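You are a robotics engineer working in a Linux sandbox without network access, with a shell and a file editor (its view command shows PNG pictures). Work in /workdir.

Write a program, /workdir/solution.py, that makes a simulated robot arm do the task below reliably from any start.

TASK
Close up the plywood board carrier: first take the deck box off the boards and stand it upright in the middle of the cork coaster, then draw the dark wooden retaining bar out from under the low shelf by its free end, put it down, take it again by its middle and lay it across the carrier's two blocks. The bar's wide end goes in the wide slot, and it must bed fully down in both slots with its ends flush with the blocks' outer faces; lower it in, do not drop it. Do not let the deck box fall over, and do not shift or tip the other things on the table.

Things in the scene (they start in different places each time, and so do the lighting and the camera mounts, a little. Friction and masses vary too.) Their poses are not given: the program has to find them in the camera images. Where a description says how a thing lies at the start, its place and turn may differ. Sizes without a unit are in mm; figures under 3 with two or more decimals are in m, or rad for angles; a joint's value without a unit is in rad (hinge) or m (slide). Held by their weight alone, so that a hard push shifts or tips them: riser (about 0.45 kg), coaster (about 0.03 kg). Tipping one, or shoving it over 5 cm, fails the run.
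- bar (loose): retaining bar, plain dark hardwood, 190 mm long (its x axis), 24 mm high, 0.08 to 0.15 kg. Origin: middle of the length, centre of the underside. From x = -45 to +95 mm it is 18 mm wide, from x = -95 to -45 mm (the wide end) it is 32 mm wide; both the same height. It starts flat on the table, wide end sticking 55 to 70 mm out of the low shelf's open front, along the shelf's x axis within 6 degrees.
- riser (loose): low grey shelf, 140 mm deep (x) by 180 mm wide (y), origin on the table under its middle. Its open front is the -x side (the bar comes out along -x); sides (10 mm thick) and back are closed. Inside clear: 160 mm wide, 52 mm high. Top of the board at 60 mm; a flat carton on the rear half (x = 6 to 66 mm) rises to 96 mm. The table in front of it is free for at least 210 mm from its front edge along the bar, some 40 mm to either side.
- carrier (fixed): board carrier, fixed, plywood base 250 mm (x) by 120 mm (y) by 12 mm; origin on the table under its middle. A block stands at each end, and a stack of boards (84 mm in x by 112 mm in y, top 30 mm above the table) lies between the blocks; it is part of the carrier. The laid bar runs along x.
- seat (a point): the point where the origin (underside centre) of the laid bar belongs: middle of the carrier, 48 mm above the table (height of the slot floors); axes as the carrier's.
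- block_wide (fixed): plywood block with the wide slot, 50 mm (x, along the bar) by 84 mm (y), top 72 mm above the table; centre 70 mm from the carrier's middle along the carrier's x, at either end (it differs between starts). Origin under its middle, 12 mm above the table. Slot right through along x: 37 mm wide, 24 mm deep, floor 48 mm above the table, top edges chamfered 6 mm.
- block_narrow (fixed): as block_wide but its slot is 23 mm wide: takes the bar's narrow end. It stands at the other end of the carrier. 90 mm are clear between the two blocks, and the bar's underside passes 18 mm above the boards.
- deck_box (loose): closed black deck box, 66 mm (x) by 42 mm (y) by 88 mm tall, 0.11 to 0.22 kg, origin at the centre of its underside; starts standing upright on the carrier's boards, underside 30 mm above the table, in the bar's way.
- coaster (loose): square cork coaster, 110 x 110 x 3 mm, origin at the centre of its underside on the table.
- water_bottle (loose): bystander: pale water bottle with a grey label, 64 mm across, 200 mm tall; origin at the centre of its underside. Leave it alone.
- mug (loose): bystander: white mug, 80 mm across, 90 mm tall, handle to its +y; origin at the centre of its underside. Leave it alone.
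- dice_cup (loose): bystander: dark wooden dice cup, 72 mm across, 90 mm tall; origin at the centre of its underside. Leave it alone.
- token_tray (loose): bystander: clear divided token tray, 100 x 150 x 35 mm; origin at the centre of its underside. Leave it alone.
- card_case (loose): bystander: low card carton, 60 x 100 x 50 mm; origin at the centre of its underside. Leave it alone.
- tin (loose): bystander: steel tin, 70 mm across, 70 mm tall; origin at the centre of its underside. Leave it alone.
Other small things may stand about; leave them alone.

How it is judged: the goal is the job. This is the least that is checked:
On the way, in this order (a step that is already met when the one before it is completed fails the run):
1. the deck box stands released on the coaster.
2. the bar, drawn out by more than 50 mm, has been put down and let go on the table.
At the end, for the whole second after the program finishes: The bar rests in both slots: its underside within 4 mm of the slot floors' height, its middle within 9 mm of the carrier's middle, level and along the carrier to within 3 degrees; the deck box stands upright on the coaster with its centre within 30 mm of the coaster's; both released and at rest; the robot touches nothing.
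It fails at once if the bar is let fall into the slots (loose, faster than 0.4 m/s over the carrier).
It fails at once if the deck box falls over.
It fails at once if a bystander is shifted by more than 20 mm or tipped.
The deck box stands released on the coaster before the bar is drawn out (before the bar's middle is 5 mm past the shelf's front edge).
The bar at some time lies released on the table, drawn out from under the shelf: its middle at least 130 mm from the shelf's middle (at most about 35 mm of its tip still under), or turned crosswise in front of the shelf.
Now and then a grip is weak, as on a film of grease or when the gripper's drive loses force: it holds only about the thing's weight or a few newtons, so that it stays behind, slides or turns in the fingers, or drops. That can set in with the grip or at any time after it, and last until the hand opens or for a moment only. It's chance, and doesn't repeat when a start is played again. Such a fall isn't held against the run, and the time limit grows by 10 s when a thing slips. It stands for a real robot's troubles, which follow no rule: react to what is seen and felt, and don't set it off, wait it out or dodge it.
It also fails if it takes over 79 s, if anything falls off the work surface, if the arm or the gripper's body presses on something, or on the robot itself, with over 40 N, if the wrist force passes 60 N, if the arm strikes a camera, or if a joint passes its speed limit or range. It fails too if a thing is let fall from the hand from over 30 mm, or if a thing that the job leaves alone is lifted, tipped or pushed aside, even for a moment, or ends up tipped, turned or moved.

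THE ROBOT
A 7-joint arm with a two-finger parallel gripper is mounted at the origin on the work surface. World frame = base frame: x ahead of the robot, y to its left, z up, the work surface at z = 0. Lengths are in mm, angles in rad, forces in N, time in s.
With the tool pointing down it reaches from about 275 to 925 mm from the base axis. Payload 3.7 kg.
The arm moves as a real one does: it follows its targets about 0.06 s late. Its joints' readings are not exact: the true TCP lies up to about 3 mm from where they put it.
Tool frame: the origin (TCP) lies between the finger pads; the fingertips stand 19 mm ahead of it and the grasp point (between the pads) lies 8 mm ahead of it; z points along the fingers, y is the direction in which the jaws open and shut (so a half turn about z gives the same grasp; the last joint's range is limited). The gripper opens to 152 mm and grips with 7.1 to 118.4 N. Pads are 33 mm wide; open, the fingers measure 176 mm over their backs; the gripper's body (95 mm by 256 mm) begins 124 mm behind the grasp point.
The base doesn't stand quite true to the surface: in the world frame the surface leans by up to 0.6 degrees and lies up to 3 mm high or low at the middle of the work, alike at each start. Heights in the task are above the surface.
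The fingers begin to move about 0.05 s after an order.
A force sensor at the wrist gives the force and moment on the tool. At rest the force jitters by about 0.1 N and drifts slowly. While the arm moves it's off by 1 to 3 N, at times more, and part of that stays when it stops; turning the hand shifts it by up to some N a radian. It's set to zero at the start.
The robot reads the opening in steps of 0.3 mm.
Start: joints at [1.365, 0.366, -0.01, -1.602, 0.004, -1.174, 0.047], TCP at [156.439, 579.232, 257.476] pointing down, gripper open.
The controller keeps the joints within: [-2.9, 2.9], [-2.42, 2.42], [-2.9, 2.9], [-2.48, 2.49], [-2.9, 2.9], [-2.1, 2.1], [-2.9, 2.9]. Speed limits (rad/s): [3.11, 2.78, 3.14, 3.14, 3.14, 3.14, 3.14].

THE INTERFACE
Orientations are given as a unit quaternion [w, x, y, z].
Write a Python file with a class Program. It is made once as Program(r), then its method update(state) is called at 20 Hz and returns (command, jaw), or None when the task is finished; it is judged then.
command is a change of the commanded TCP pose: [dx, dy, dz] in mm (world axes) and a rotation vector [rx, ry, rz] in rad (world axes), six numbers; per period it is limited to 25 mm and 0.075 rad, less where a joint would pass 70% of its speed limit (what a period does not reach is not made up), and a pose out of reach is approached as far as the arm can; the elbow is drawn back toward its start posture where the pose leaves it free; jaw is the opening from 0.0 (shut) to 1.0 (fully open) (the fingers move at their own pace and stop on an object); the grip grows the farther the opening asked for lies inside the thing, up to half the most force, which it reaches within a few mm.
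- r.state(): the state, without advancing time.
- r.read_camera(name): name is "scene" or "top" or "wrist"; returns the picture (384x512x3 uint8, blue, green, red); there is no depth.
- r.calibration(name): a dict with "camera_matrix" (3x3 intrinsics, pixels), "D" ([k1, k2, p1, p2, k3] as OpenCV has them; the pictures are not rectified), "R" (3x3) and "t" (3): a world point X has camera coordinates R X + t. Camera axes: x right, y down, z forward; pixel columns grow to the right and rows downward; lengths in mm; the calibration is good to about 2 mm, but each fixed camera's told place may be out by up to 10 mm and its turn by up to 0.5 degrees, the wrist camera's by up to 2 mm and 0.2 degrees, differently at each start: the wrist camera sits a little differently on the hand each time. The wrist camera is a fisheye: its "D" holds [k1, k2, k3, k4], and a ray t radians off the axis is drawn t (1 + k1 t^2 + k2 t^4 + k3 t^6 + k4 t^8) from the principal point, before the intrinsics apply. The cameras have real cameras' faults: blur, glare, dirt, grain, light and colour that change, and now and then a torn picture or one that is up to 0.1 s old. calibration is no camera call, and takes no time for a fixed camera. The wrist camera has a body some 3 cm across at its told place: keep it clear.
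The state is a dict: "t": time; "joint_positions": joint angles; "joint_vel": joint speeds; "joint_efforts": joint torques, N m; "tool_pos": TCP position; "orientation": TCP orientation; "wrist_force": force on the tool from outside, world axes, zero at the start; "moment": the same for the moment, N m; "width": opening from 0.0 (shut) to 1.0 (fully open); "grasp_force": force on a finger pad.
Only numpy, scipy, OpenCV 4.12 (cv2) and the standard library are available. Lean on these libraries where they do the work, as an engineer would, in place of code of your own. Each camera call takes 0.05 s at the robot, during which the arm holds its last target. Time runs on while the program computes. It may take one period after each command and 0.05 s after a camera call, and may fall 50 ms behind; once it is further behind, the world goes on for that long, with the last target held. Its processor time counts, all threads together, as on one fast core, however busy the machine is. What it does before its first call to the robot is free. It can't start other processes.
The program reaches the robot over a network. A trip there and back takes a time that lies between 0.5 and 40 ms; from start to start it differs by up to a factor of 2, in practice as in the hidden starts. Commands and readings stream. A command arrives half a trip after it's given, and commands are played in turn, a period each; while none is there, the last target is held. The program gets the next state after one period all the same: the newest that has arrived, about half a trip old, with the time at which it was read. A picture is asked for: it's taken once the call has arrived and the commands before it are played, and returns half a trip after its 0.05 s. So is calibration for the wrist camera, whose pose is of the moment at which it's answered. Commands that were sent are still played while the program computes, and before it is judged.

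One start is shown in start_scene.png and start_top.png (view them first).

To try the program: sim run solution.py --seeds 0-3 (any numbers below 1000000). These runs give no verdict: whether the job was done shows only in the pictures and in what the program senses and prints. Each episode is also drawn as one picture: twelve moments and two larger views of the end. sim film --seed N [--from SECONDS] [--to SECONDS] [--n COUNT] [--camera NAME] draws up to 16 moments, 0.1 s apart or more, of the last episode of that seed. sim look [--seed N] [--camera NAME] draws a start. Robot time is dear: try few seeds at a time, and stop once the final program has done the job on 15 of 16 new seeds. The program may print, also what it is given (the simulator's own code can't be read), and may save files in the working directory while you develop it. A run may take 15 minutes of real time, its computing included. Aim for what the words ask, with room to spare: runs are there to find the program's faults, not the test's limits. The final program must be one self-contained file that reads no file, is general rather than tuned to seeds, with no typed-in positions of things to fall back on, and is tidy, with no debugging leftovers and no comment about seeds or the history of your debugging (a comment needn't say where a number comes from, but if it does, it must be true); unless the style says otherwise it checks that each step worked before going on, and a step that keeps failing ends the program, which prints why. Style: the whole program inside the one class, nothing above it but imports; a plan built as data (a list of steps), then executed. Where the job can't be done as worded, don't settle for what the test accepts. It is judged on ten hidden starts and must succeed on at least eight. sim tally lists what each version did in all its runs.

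View /workdir/start_scene.png

View /workdir/start_top.png

```bash
cd /workdir; ls -la; sim --help; sim run --help; sim film --help; sim look --help; nproc; python3 -c "import cv2, scipy, numpy; print(cv2.__version__, scipy.__version__, numpy.__version__)"
```

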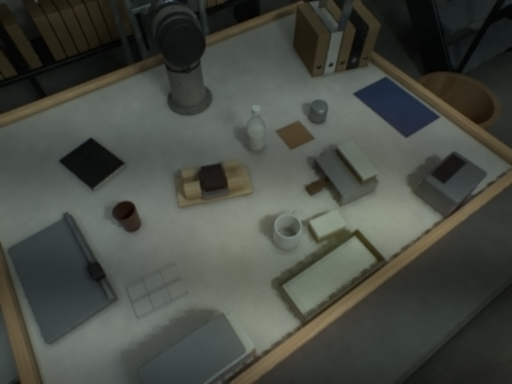

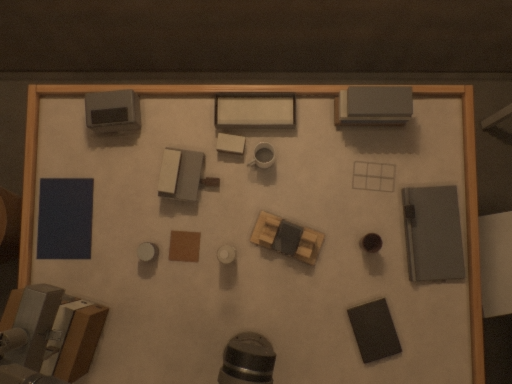

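```text
total 440
drwxr-xr-x  3 agent agent   4096 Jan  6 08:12 .
drwxr-xr-x 23 root  root    4096 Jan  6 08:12 ..
drwxr-xr-x  2 agent agent   4096 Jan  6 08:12 pics
-rw-r--r--  1 agent agent 205585 Jan  1  1970 start_scene.png
-rw-r--r--  1 agent agent 227935 Jan  1  1970 start_top.png
usage: sim [-h] {run,look,film,tally} ...

positional arguments:
  {run,look,film,tally}

options:
  -h, --help            show this help message and exit
usage: sim run [-h] [--seeds SEEDS] [--film] program

positional arguments:
  program

options:
  -h, --help     show this help message and exit
  --seeds SEEDS
  --film
usage: sim film [-h] [--seed SEED] [--from START] [--to STOP] [--n N]
                [--camera CAMERA]

options:
  -h, --help       show this help message and exit
  --seed SEED
  --from START
  --to STOP
  --n N
  --camera CAMERA
usage: sim look [-h] [--seed SEED] [--camera CAMERA]

options:
  -h, --help       show this help message and exit
  --seed SEED
  --camera CAMERA
4
4.12.0 1.16.1 2.3.5
```

```bash
cd /workdir; for s in 0 1 2; do sim look --seed $s --camera top; done; sim look --seed 0 --camera wrist; sim look --seed 0; ls -la pics; sim tally
```

```text
picture: /workdir/pics/look_1.png
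picture: /workdir/pics/look_2.png
picture: /workdir/pics/look_3.png
picture: /workdir/pics/look_4.png
picture: /workdir/pics/look_5.png
total 1128
drwxr-xr-x 2 agent agent   4096 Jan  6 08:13 .
drwxr-xr-x 3 agent agent   4096 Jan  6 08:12 ..
-rw-r--r-- 1 agent agent 219573 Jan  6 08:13 look_1.png
-rw-r--r-- 1 agent agent 220348 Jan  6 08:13 look_2.png
-rw-r--r-- 1 agent agent 259885 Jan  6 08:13 look_3.png
-rw-r--r-- 1 agent agent 188188 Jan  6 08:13 look_4.png
-rw-r--r-- 1 agent agent 251510 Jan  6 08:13 look_5.png
no runs yet
```

```bash
cd /workdir; python3 -c "
import cv2,numpy as np
im=[cv2.imread(f'pics/look_{i}.png') for i in range(1,6)]+[cv2.imread('start_top.png')]
print([i.shape for i in im])
m=np.vstack([np.hstack(im[:2]),np.hstack(im[2:4]),np.hstack(im[4:6])])
cv2.imwrite('m.png',cv2.resize(m,None,fx=1.6,fy=1.6,interpolation=cv2.INTER_CUBIC))"
```

View /workdir/m.png

```text
[(384, 512, 3), (384, 512, 3), (384, 512, 3), (384, 512, 3), (384, 512, 3), (384, 512, 3)]
```

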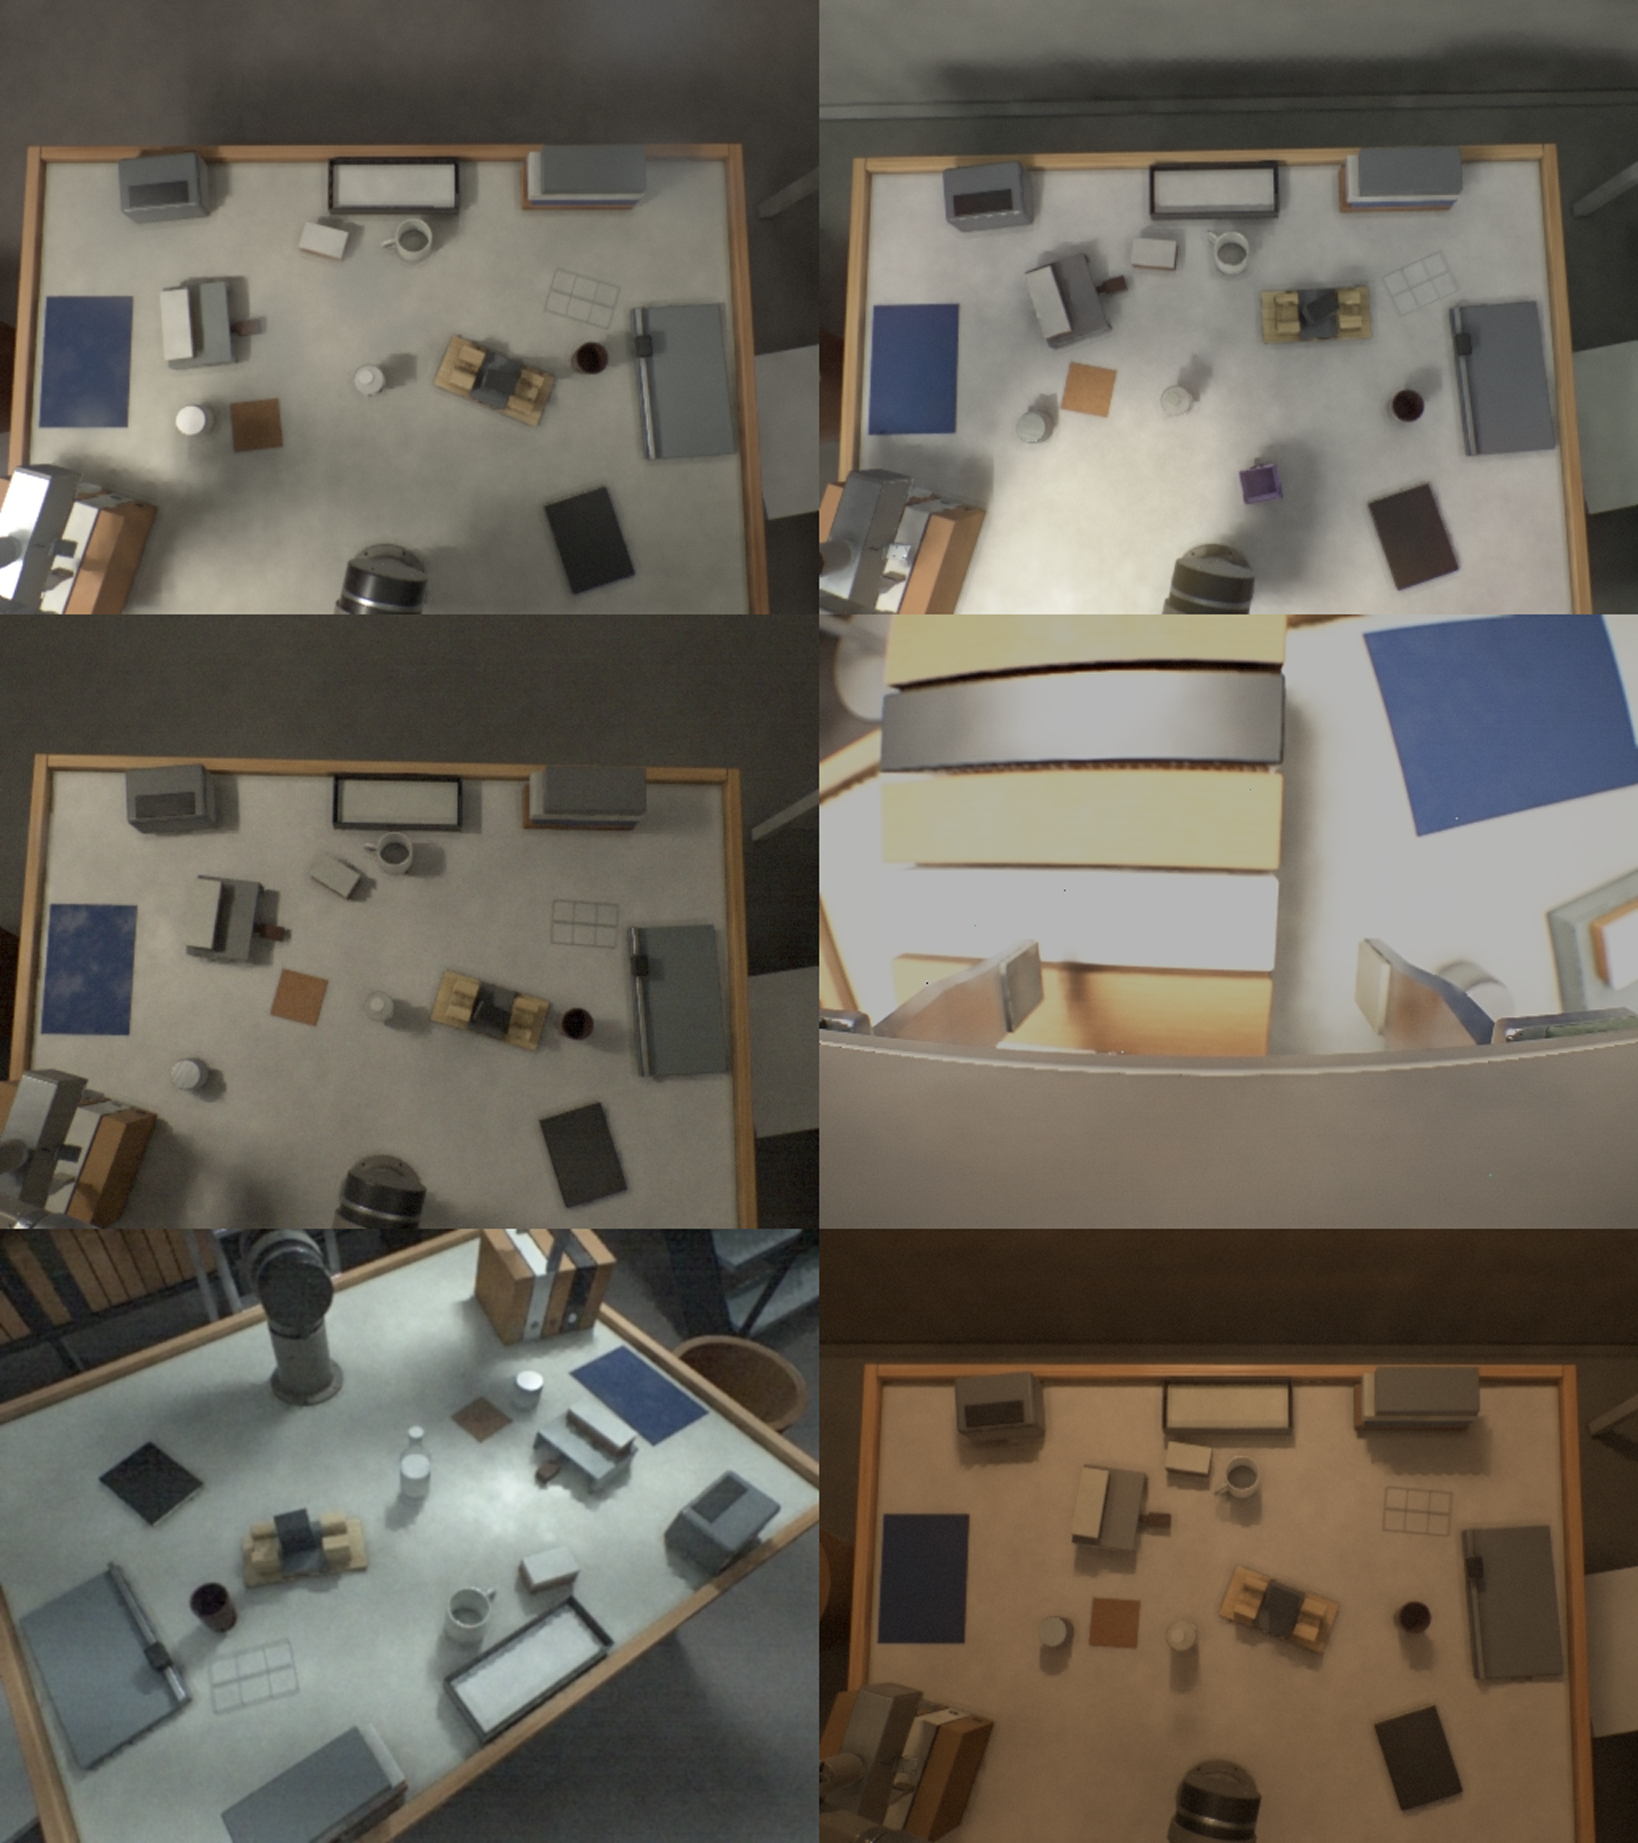

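```bash
cd /workdir; mkdir -p data; cat > probe0.py <<'E'
import numpy as np, cv2, pickle, time, os
class Program:
    def __init__(s,r):
        s.r=r
    def update(s,st):
        r=s.r; d={'st':st}
        for n in ('top','scene','wrist'):
            d[n]=[r.read_camera(n) for _ in range(2)]; d['c'+n]=r.calibration(n)
        k=len([f for f in os.listdir('/workdir/data') if f.startswith('p0')])
        pickle.dump(d,open(f'/workdir/data/p0_{time.time():.3f}.pkl','wb'))
        np.set_printoptions(precision=4,suppress=True)
        if k==0:
            print(st)
            for n in ('top','scene','wrist'):
                c=d['c'+n]; print(n,c, -np.array(c['R']).T@np.array(c['t']))
        return None
E
time sim run probe0.py --seeds 0-0; time sim run probe0.py --seeds 1-11; ls data pics
```

```text
seed 0: ran (1.76 s)
  peaks (forces smoothed over 0.04 s; joint_speed as a share of its limit): {'wrist_N': 0.03, 'joint_speed': 0.0}
  printed:
    {'t': 0.0, 'joint_positions': array([ 1.3648,  0.3668, -0.01  , -1.6026,  0.004 , -1.1737,  0.0468]), 'joint_vel': array([-0.0032, -0.0016, -0.0026, -0.0008,  0.0025,  0.0058,  0.0002]), 'joint_efforts': array([  0.2104, -66.6272,  -2.3068,  21.2132,  -1.1097,  -0.042 ,
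             0.0047]), 'tool_pos': array([156.2404, 578.7996, 256.7674]), 'orientation': array([ 0.0004,  0.7939,  0.608 , -0.0006]), 'wrist_force': array([0., 0., 0.]), 'moment': array([-0.0039, -0.0025, -0.0058]), 'grasp_force': 0.0, 'width': 0.9992130115424973}
    top {'camera_matrix': array([[486.8267,   0.    , 260.5133],
           [  0.    , 486.8267, 204.3   ],
           [  0.    ,   0.    ,   1.    ]]), 'D': array([-0.0007,  0.    ,  0.    ,  0.    ,  0.    ]), 'R': array([[-0.0102, -0.9999, -0.0059],
           [-0.9917,  0.0108, -0.1284],
           [ 0.1285,  0.0045, -0.9917]]), 't': array([ -65.3741,  576.2916, 1714.6646])} [ 350.5221  -79.3362 1774.0633]
    scene {'camera_matrix': array([[351.616,   0.   , 255.5  ],
           [  0.   , 351.616, 191.5  ],
           [  0.   ,   0.   ,   1.   ]]), 'D': array([-0.05,  0.06,  0.  ,  0.  ,  0.  ]), 'R': array([[ 0.5565,  0.8307,  0.0111],
           [ 0.7067, -0.4663, -0.5321],
           [-0.4369,  0.3039, -0.8466]]), 't': array([-263.6141, -387.2781, 1450.4102])} [1054.0141 -402.4419 1024.8226]
    wrist {'camera_matrix': array([[335.44,   0.  , 255.5 ],
           [  0.  , 335.2 , 191.5 ],
           [  0.  ,   0.  ,   1.  ]]), 'D': array([-0.012,  0.   ,  0.   ,  0.   ]), 'R': array([[ 0.9655, -0.2605,  0.0011],
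           [-0.2551, -0.9447,  0.2062],
           [-0.0527, -0.1993, -0.9785]]), 't': array([-15.6785, 559.7797, 609.0372])} [190.0052 646.1367 480.5526]
1 run
seed 1: ran (1.74 s)
  peaks (forces smoothed over 0.04 s; joint_speed as a share of its limit): {'wrist_N': 0.03, 'joint_speed': 0.0}
seed 2: ran (1.7 s)
  peaks (forces smoothed over 0.04 s; joint_speed as a share of its limit): {'wrist_N': 0.03, 'joint_speed': 0.0}
seed 3: ran (1.73 s)
  peaks (forces smoothed over 0.04 s; joint_speed as a share of its limit): {'wrist_N': 0.03, 'joint_speed': 0.0}
seed 4: ran (1.73 s)
  peaks (forces smoothed over 0.04 s; joint_speed as a share of its limit): {'wrist_N': 0.03, 'joint_speed': 0.0}
seed 5: ran (1.76 s)
  peaks (forces smoothed over 0.04 s; joint_speed as a share of its limit): {'wrist_N': 0.03, 'joint_speed': 0.0}
seed 6: ran (1.73 s)
  peaks (forces smoothed over 0.04 s; joint_speed as a share of its limit): {'wrist_N': 0.03, 'joint_speed': 0.0}
seed 7: ran (1.69 s)
  peaks (forces smoothed over 0.04 s; joint_speed as a share of its limit): {'wrist_N': 0.03, 'joint_speed': 0.0}
seed 8: ran (1.71 s)
  peaks (forces smoothed over 0.04 s; joint_speed as a share of its limit): {'wrist_N': 0.03, 'joint_speed': 0.0}
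seed 9: ran (1.71 s)
  peaks (forces smoothed over 0.04 s; joint_speed as a share of its limit): {'wrist_N': 0.03, 'joint_speed': 0.0}
seed 10: ran (1.69 s)
  peaks (forces smoothed over 0.04 s; joint_speed as a share of its limit): {'wrist_N': 0.03, 'joint_speed': 0.0}
seed 11: ran (1.72 s)
  peaks (forces smoothed over 0.04 s; joint_speed as a share of its limit): {'wrist_N': 0.03, 'joint_speed': 0.0}
11 run
data:
p0_1799223236.167.pkl
p0_1799223240.576.pkl
p0_1799223240.879.pkl
p0_1799223241.736.pkl
p0_1799223241.972.pkl
p0_1799223245.403.pkl
p0_1799223245.565.pkl
p0_1799223247.264.pkl
p0_1799223247.585.pkl
p0_1799223250.017.pkl
p0_1799223250.504.pkl
p0_1799223251.438.pkl

pics:
look_1.png
look_2.png
look_3.png
look_4.png
look_5.png

real	0m4.395s
user	0m0.027s
sys	0m0.009s

real	0m15.090s
user	0m0.035s
sys	0m0.005s
```

```bash
cd /workdir; cat > v.py <<'E'
import cv2,numpy as np,pickle,glob
np.set_printoptions(precision=3,suppress=True)
def ortho(img,c,z,res=2.0):
    xs=np.arange(950,100,-res); ys=np.arange(650,-650,-res)
    X,Y=np.meshgrid(xs,ys,indexing='ij')
    P=np.stack([X,Y,0*X+z],-1).reshape(-1,3)
    uv,_=cv2.projectPoints(P,cv2.Rodrigues(c['R'])[0],c['t'],c['camera_matrix'],c['D'])
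    uv=uv.reshape(*X.shape,2).astype(np.float32)
    return cv2.remap(img,uv[...,0],uv[...,1],cv2.INTER_CUBIC)
o=[]
for f in sorted(glob.glob('data/p0*')):
    d=pickle.load(open(f,'rb'))
    im=ortho(d['top'][0],d['ctop'],0).astype(float)
    im=im/np.median(im.reshape(-1,3),0)*170
    o.append(np.clip(im,0,255).astype(np.uint8))
    print([-d['c'+n]['R'].T@d['c'+n]['t'] for n in('top','scene','wrist')], d['ctop']['camera_matrix'][0,0],d['cwrist']['camera_matrix'][0,0])
cv2.imwrite('m.png',np.vstack([np.hstack(o[i:i+3]) for i in range(0,12,3)]))
E
python3 v.py
```

View /workdir/m.png

```text
[array([ 350.522,  -79.336, 1774.063]), array([1054.014, -402.442, 1024.823]), array([190.005, 646.137, 480.553])] 486.82666666666665 335.44000000000005
[array([ 327.991,  -67.363, 1791.923]), array([1058.722, -422.429,  982.514]), array([190.005, 646.137, 480.554])] 486.82666666666665 335.44000000000005
[array([ 342.884,  -52.381, 1801.858]), array([1072.119, -392.951, 1006.762]), array([190.004, 646.135, 480.555])] 486.82666666666665 335.44000000000005
[array([ 355.448,  -68.931, 1801.877]), array([1072.638, -407.498, 1008.24 ]), array([190.005, 646.136, 480.553])] 486.82666666666665 335.44000000000005
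[array([ 329.861,  -81.057, 1793.488]), array([1069.769, -383.646, 1011.438]), array([190.005, 646.137, 480.554])] 486.82666666666665 335.44000000000005
[array([ 340.063,  -56.768, 1782.528]), array([1062.323, -412.022, 1009.009]), array([190.004, 646.135, 480.554])] 486.82666666666665 335.44000000000005
[array([ 365.438,  -81.799, 1787.756]), array([1056.653, -404.823, 1016.792]), array([190.005, 646.137, 480.554])] 486.82666666666665 335.44000000000005
[array([ 323.847,  -78.812, 1776.886]), array([1047.374, -416.066,  983.157]), array([190.005, 646.137, 480.555])] 486.82666666666665 335.44000000000005
[array([ 361.936,  -62.109, 1791.331]), array([1089.805, -400.575,  982.951]), array([190.004, 646.135, 480.555])] 486.82666666666665 335.44000000000005
[array([ 342.937,  -67.173, 1798.653]), array([1059.239, -393.063,  995.722]), array([190.005, 646.136, 480.554])] 486.82666666666665 335.44000000000005
[array([ 367.13 ,  -80.84 , 1803.109]), array([1057.191, -393.805, 1007.936]), array([190.005, 646.137, 480.553])] 486.82666666666665 335.44000000000005
[array([ 334.796,  -76.967, 1804.086]), array([1048.1  , -384.842, 1006.889]), array([190.004, 646.136, 480.556])] 486.82666666666665 335.44000000000005
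```

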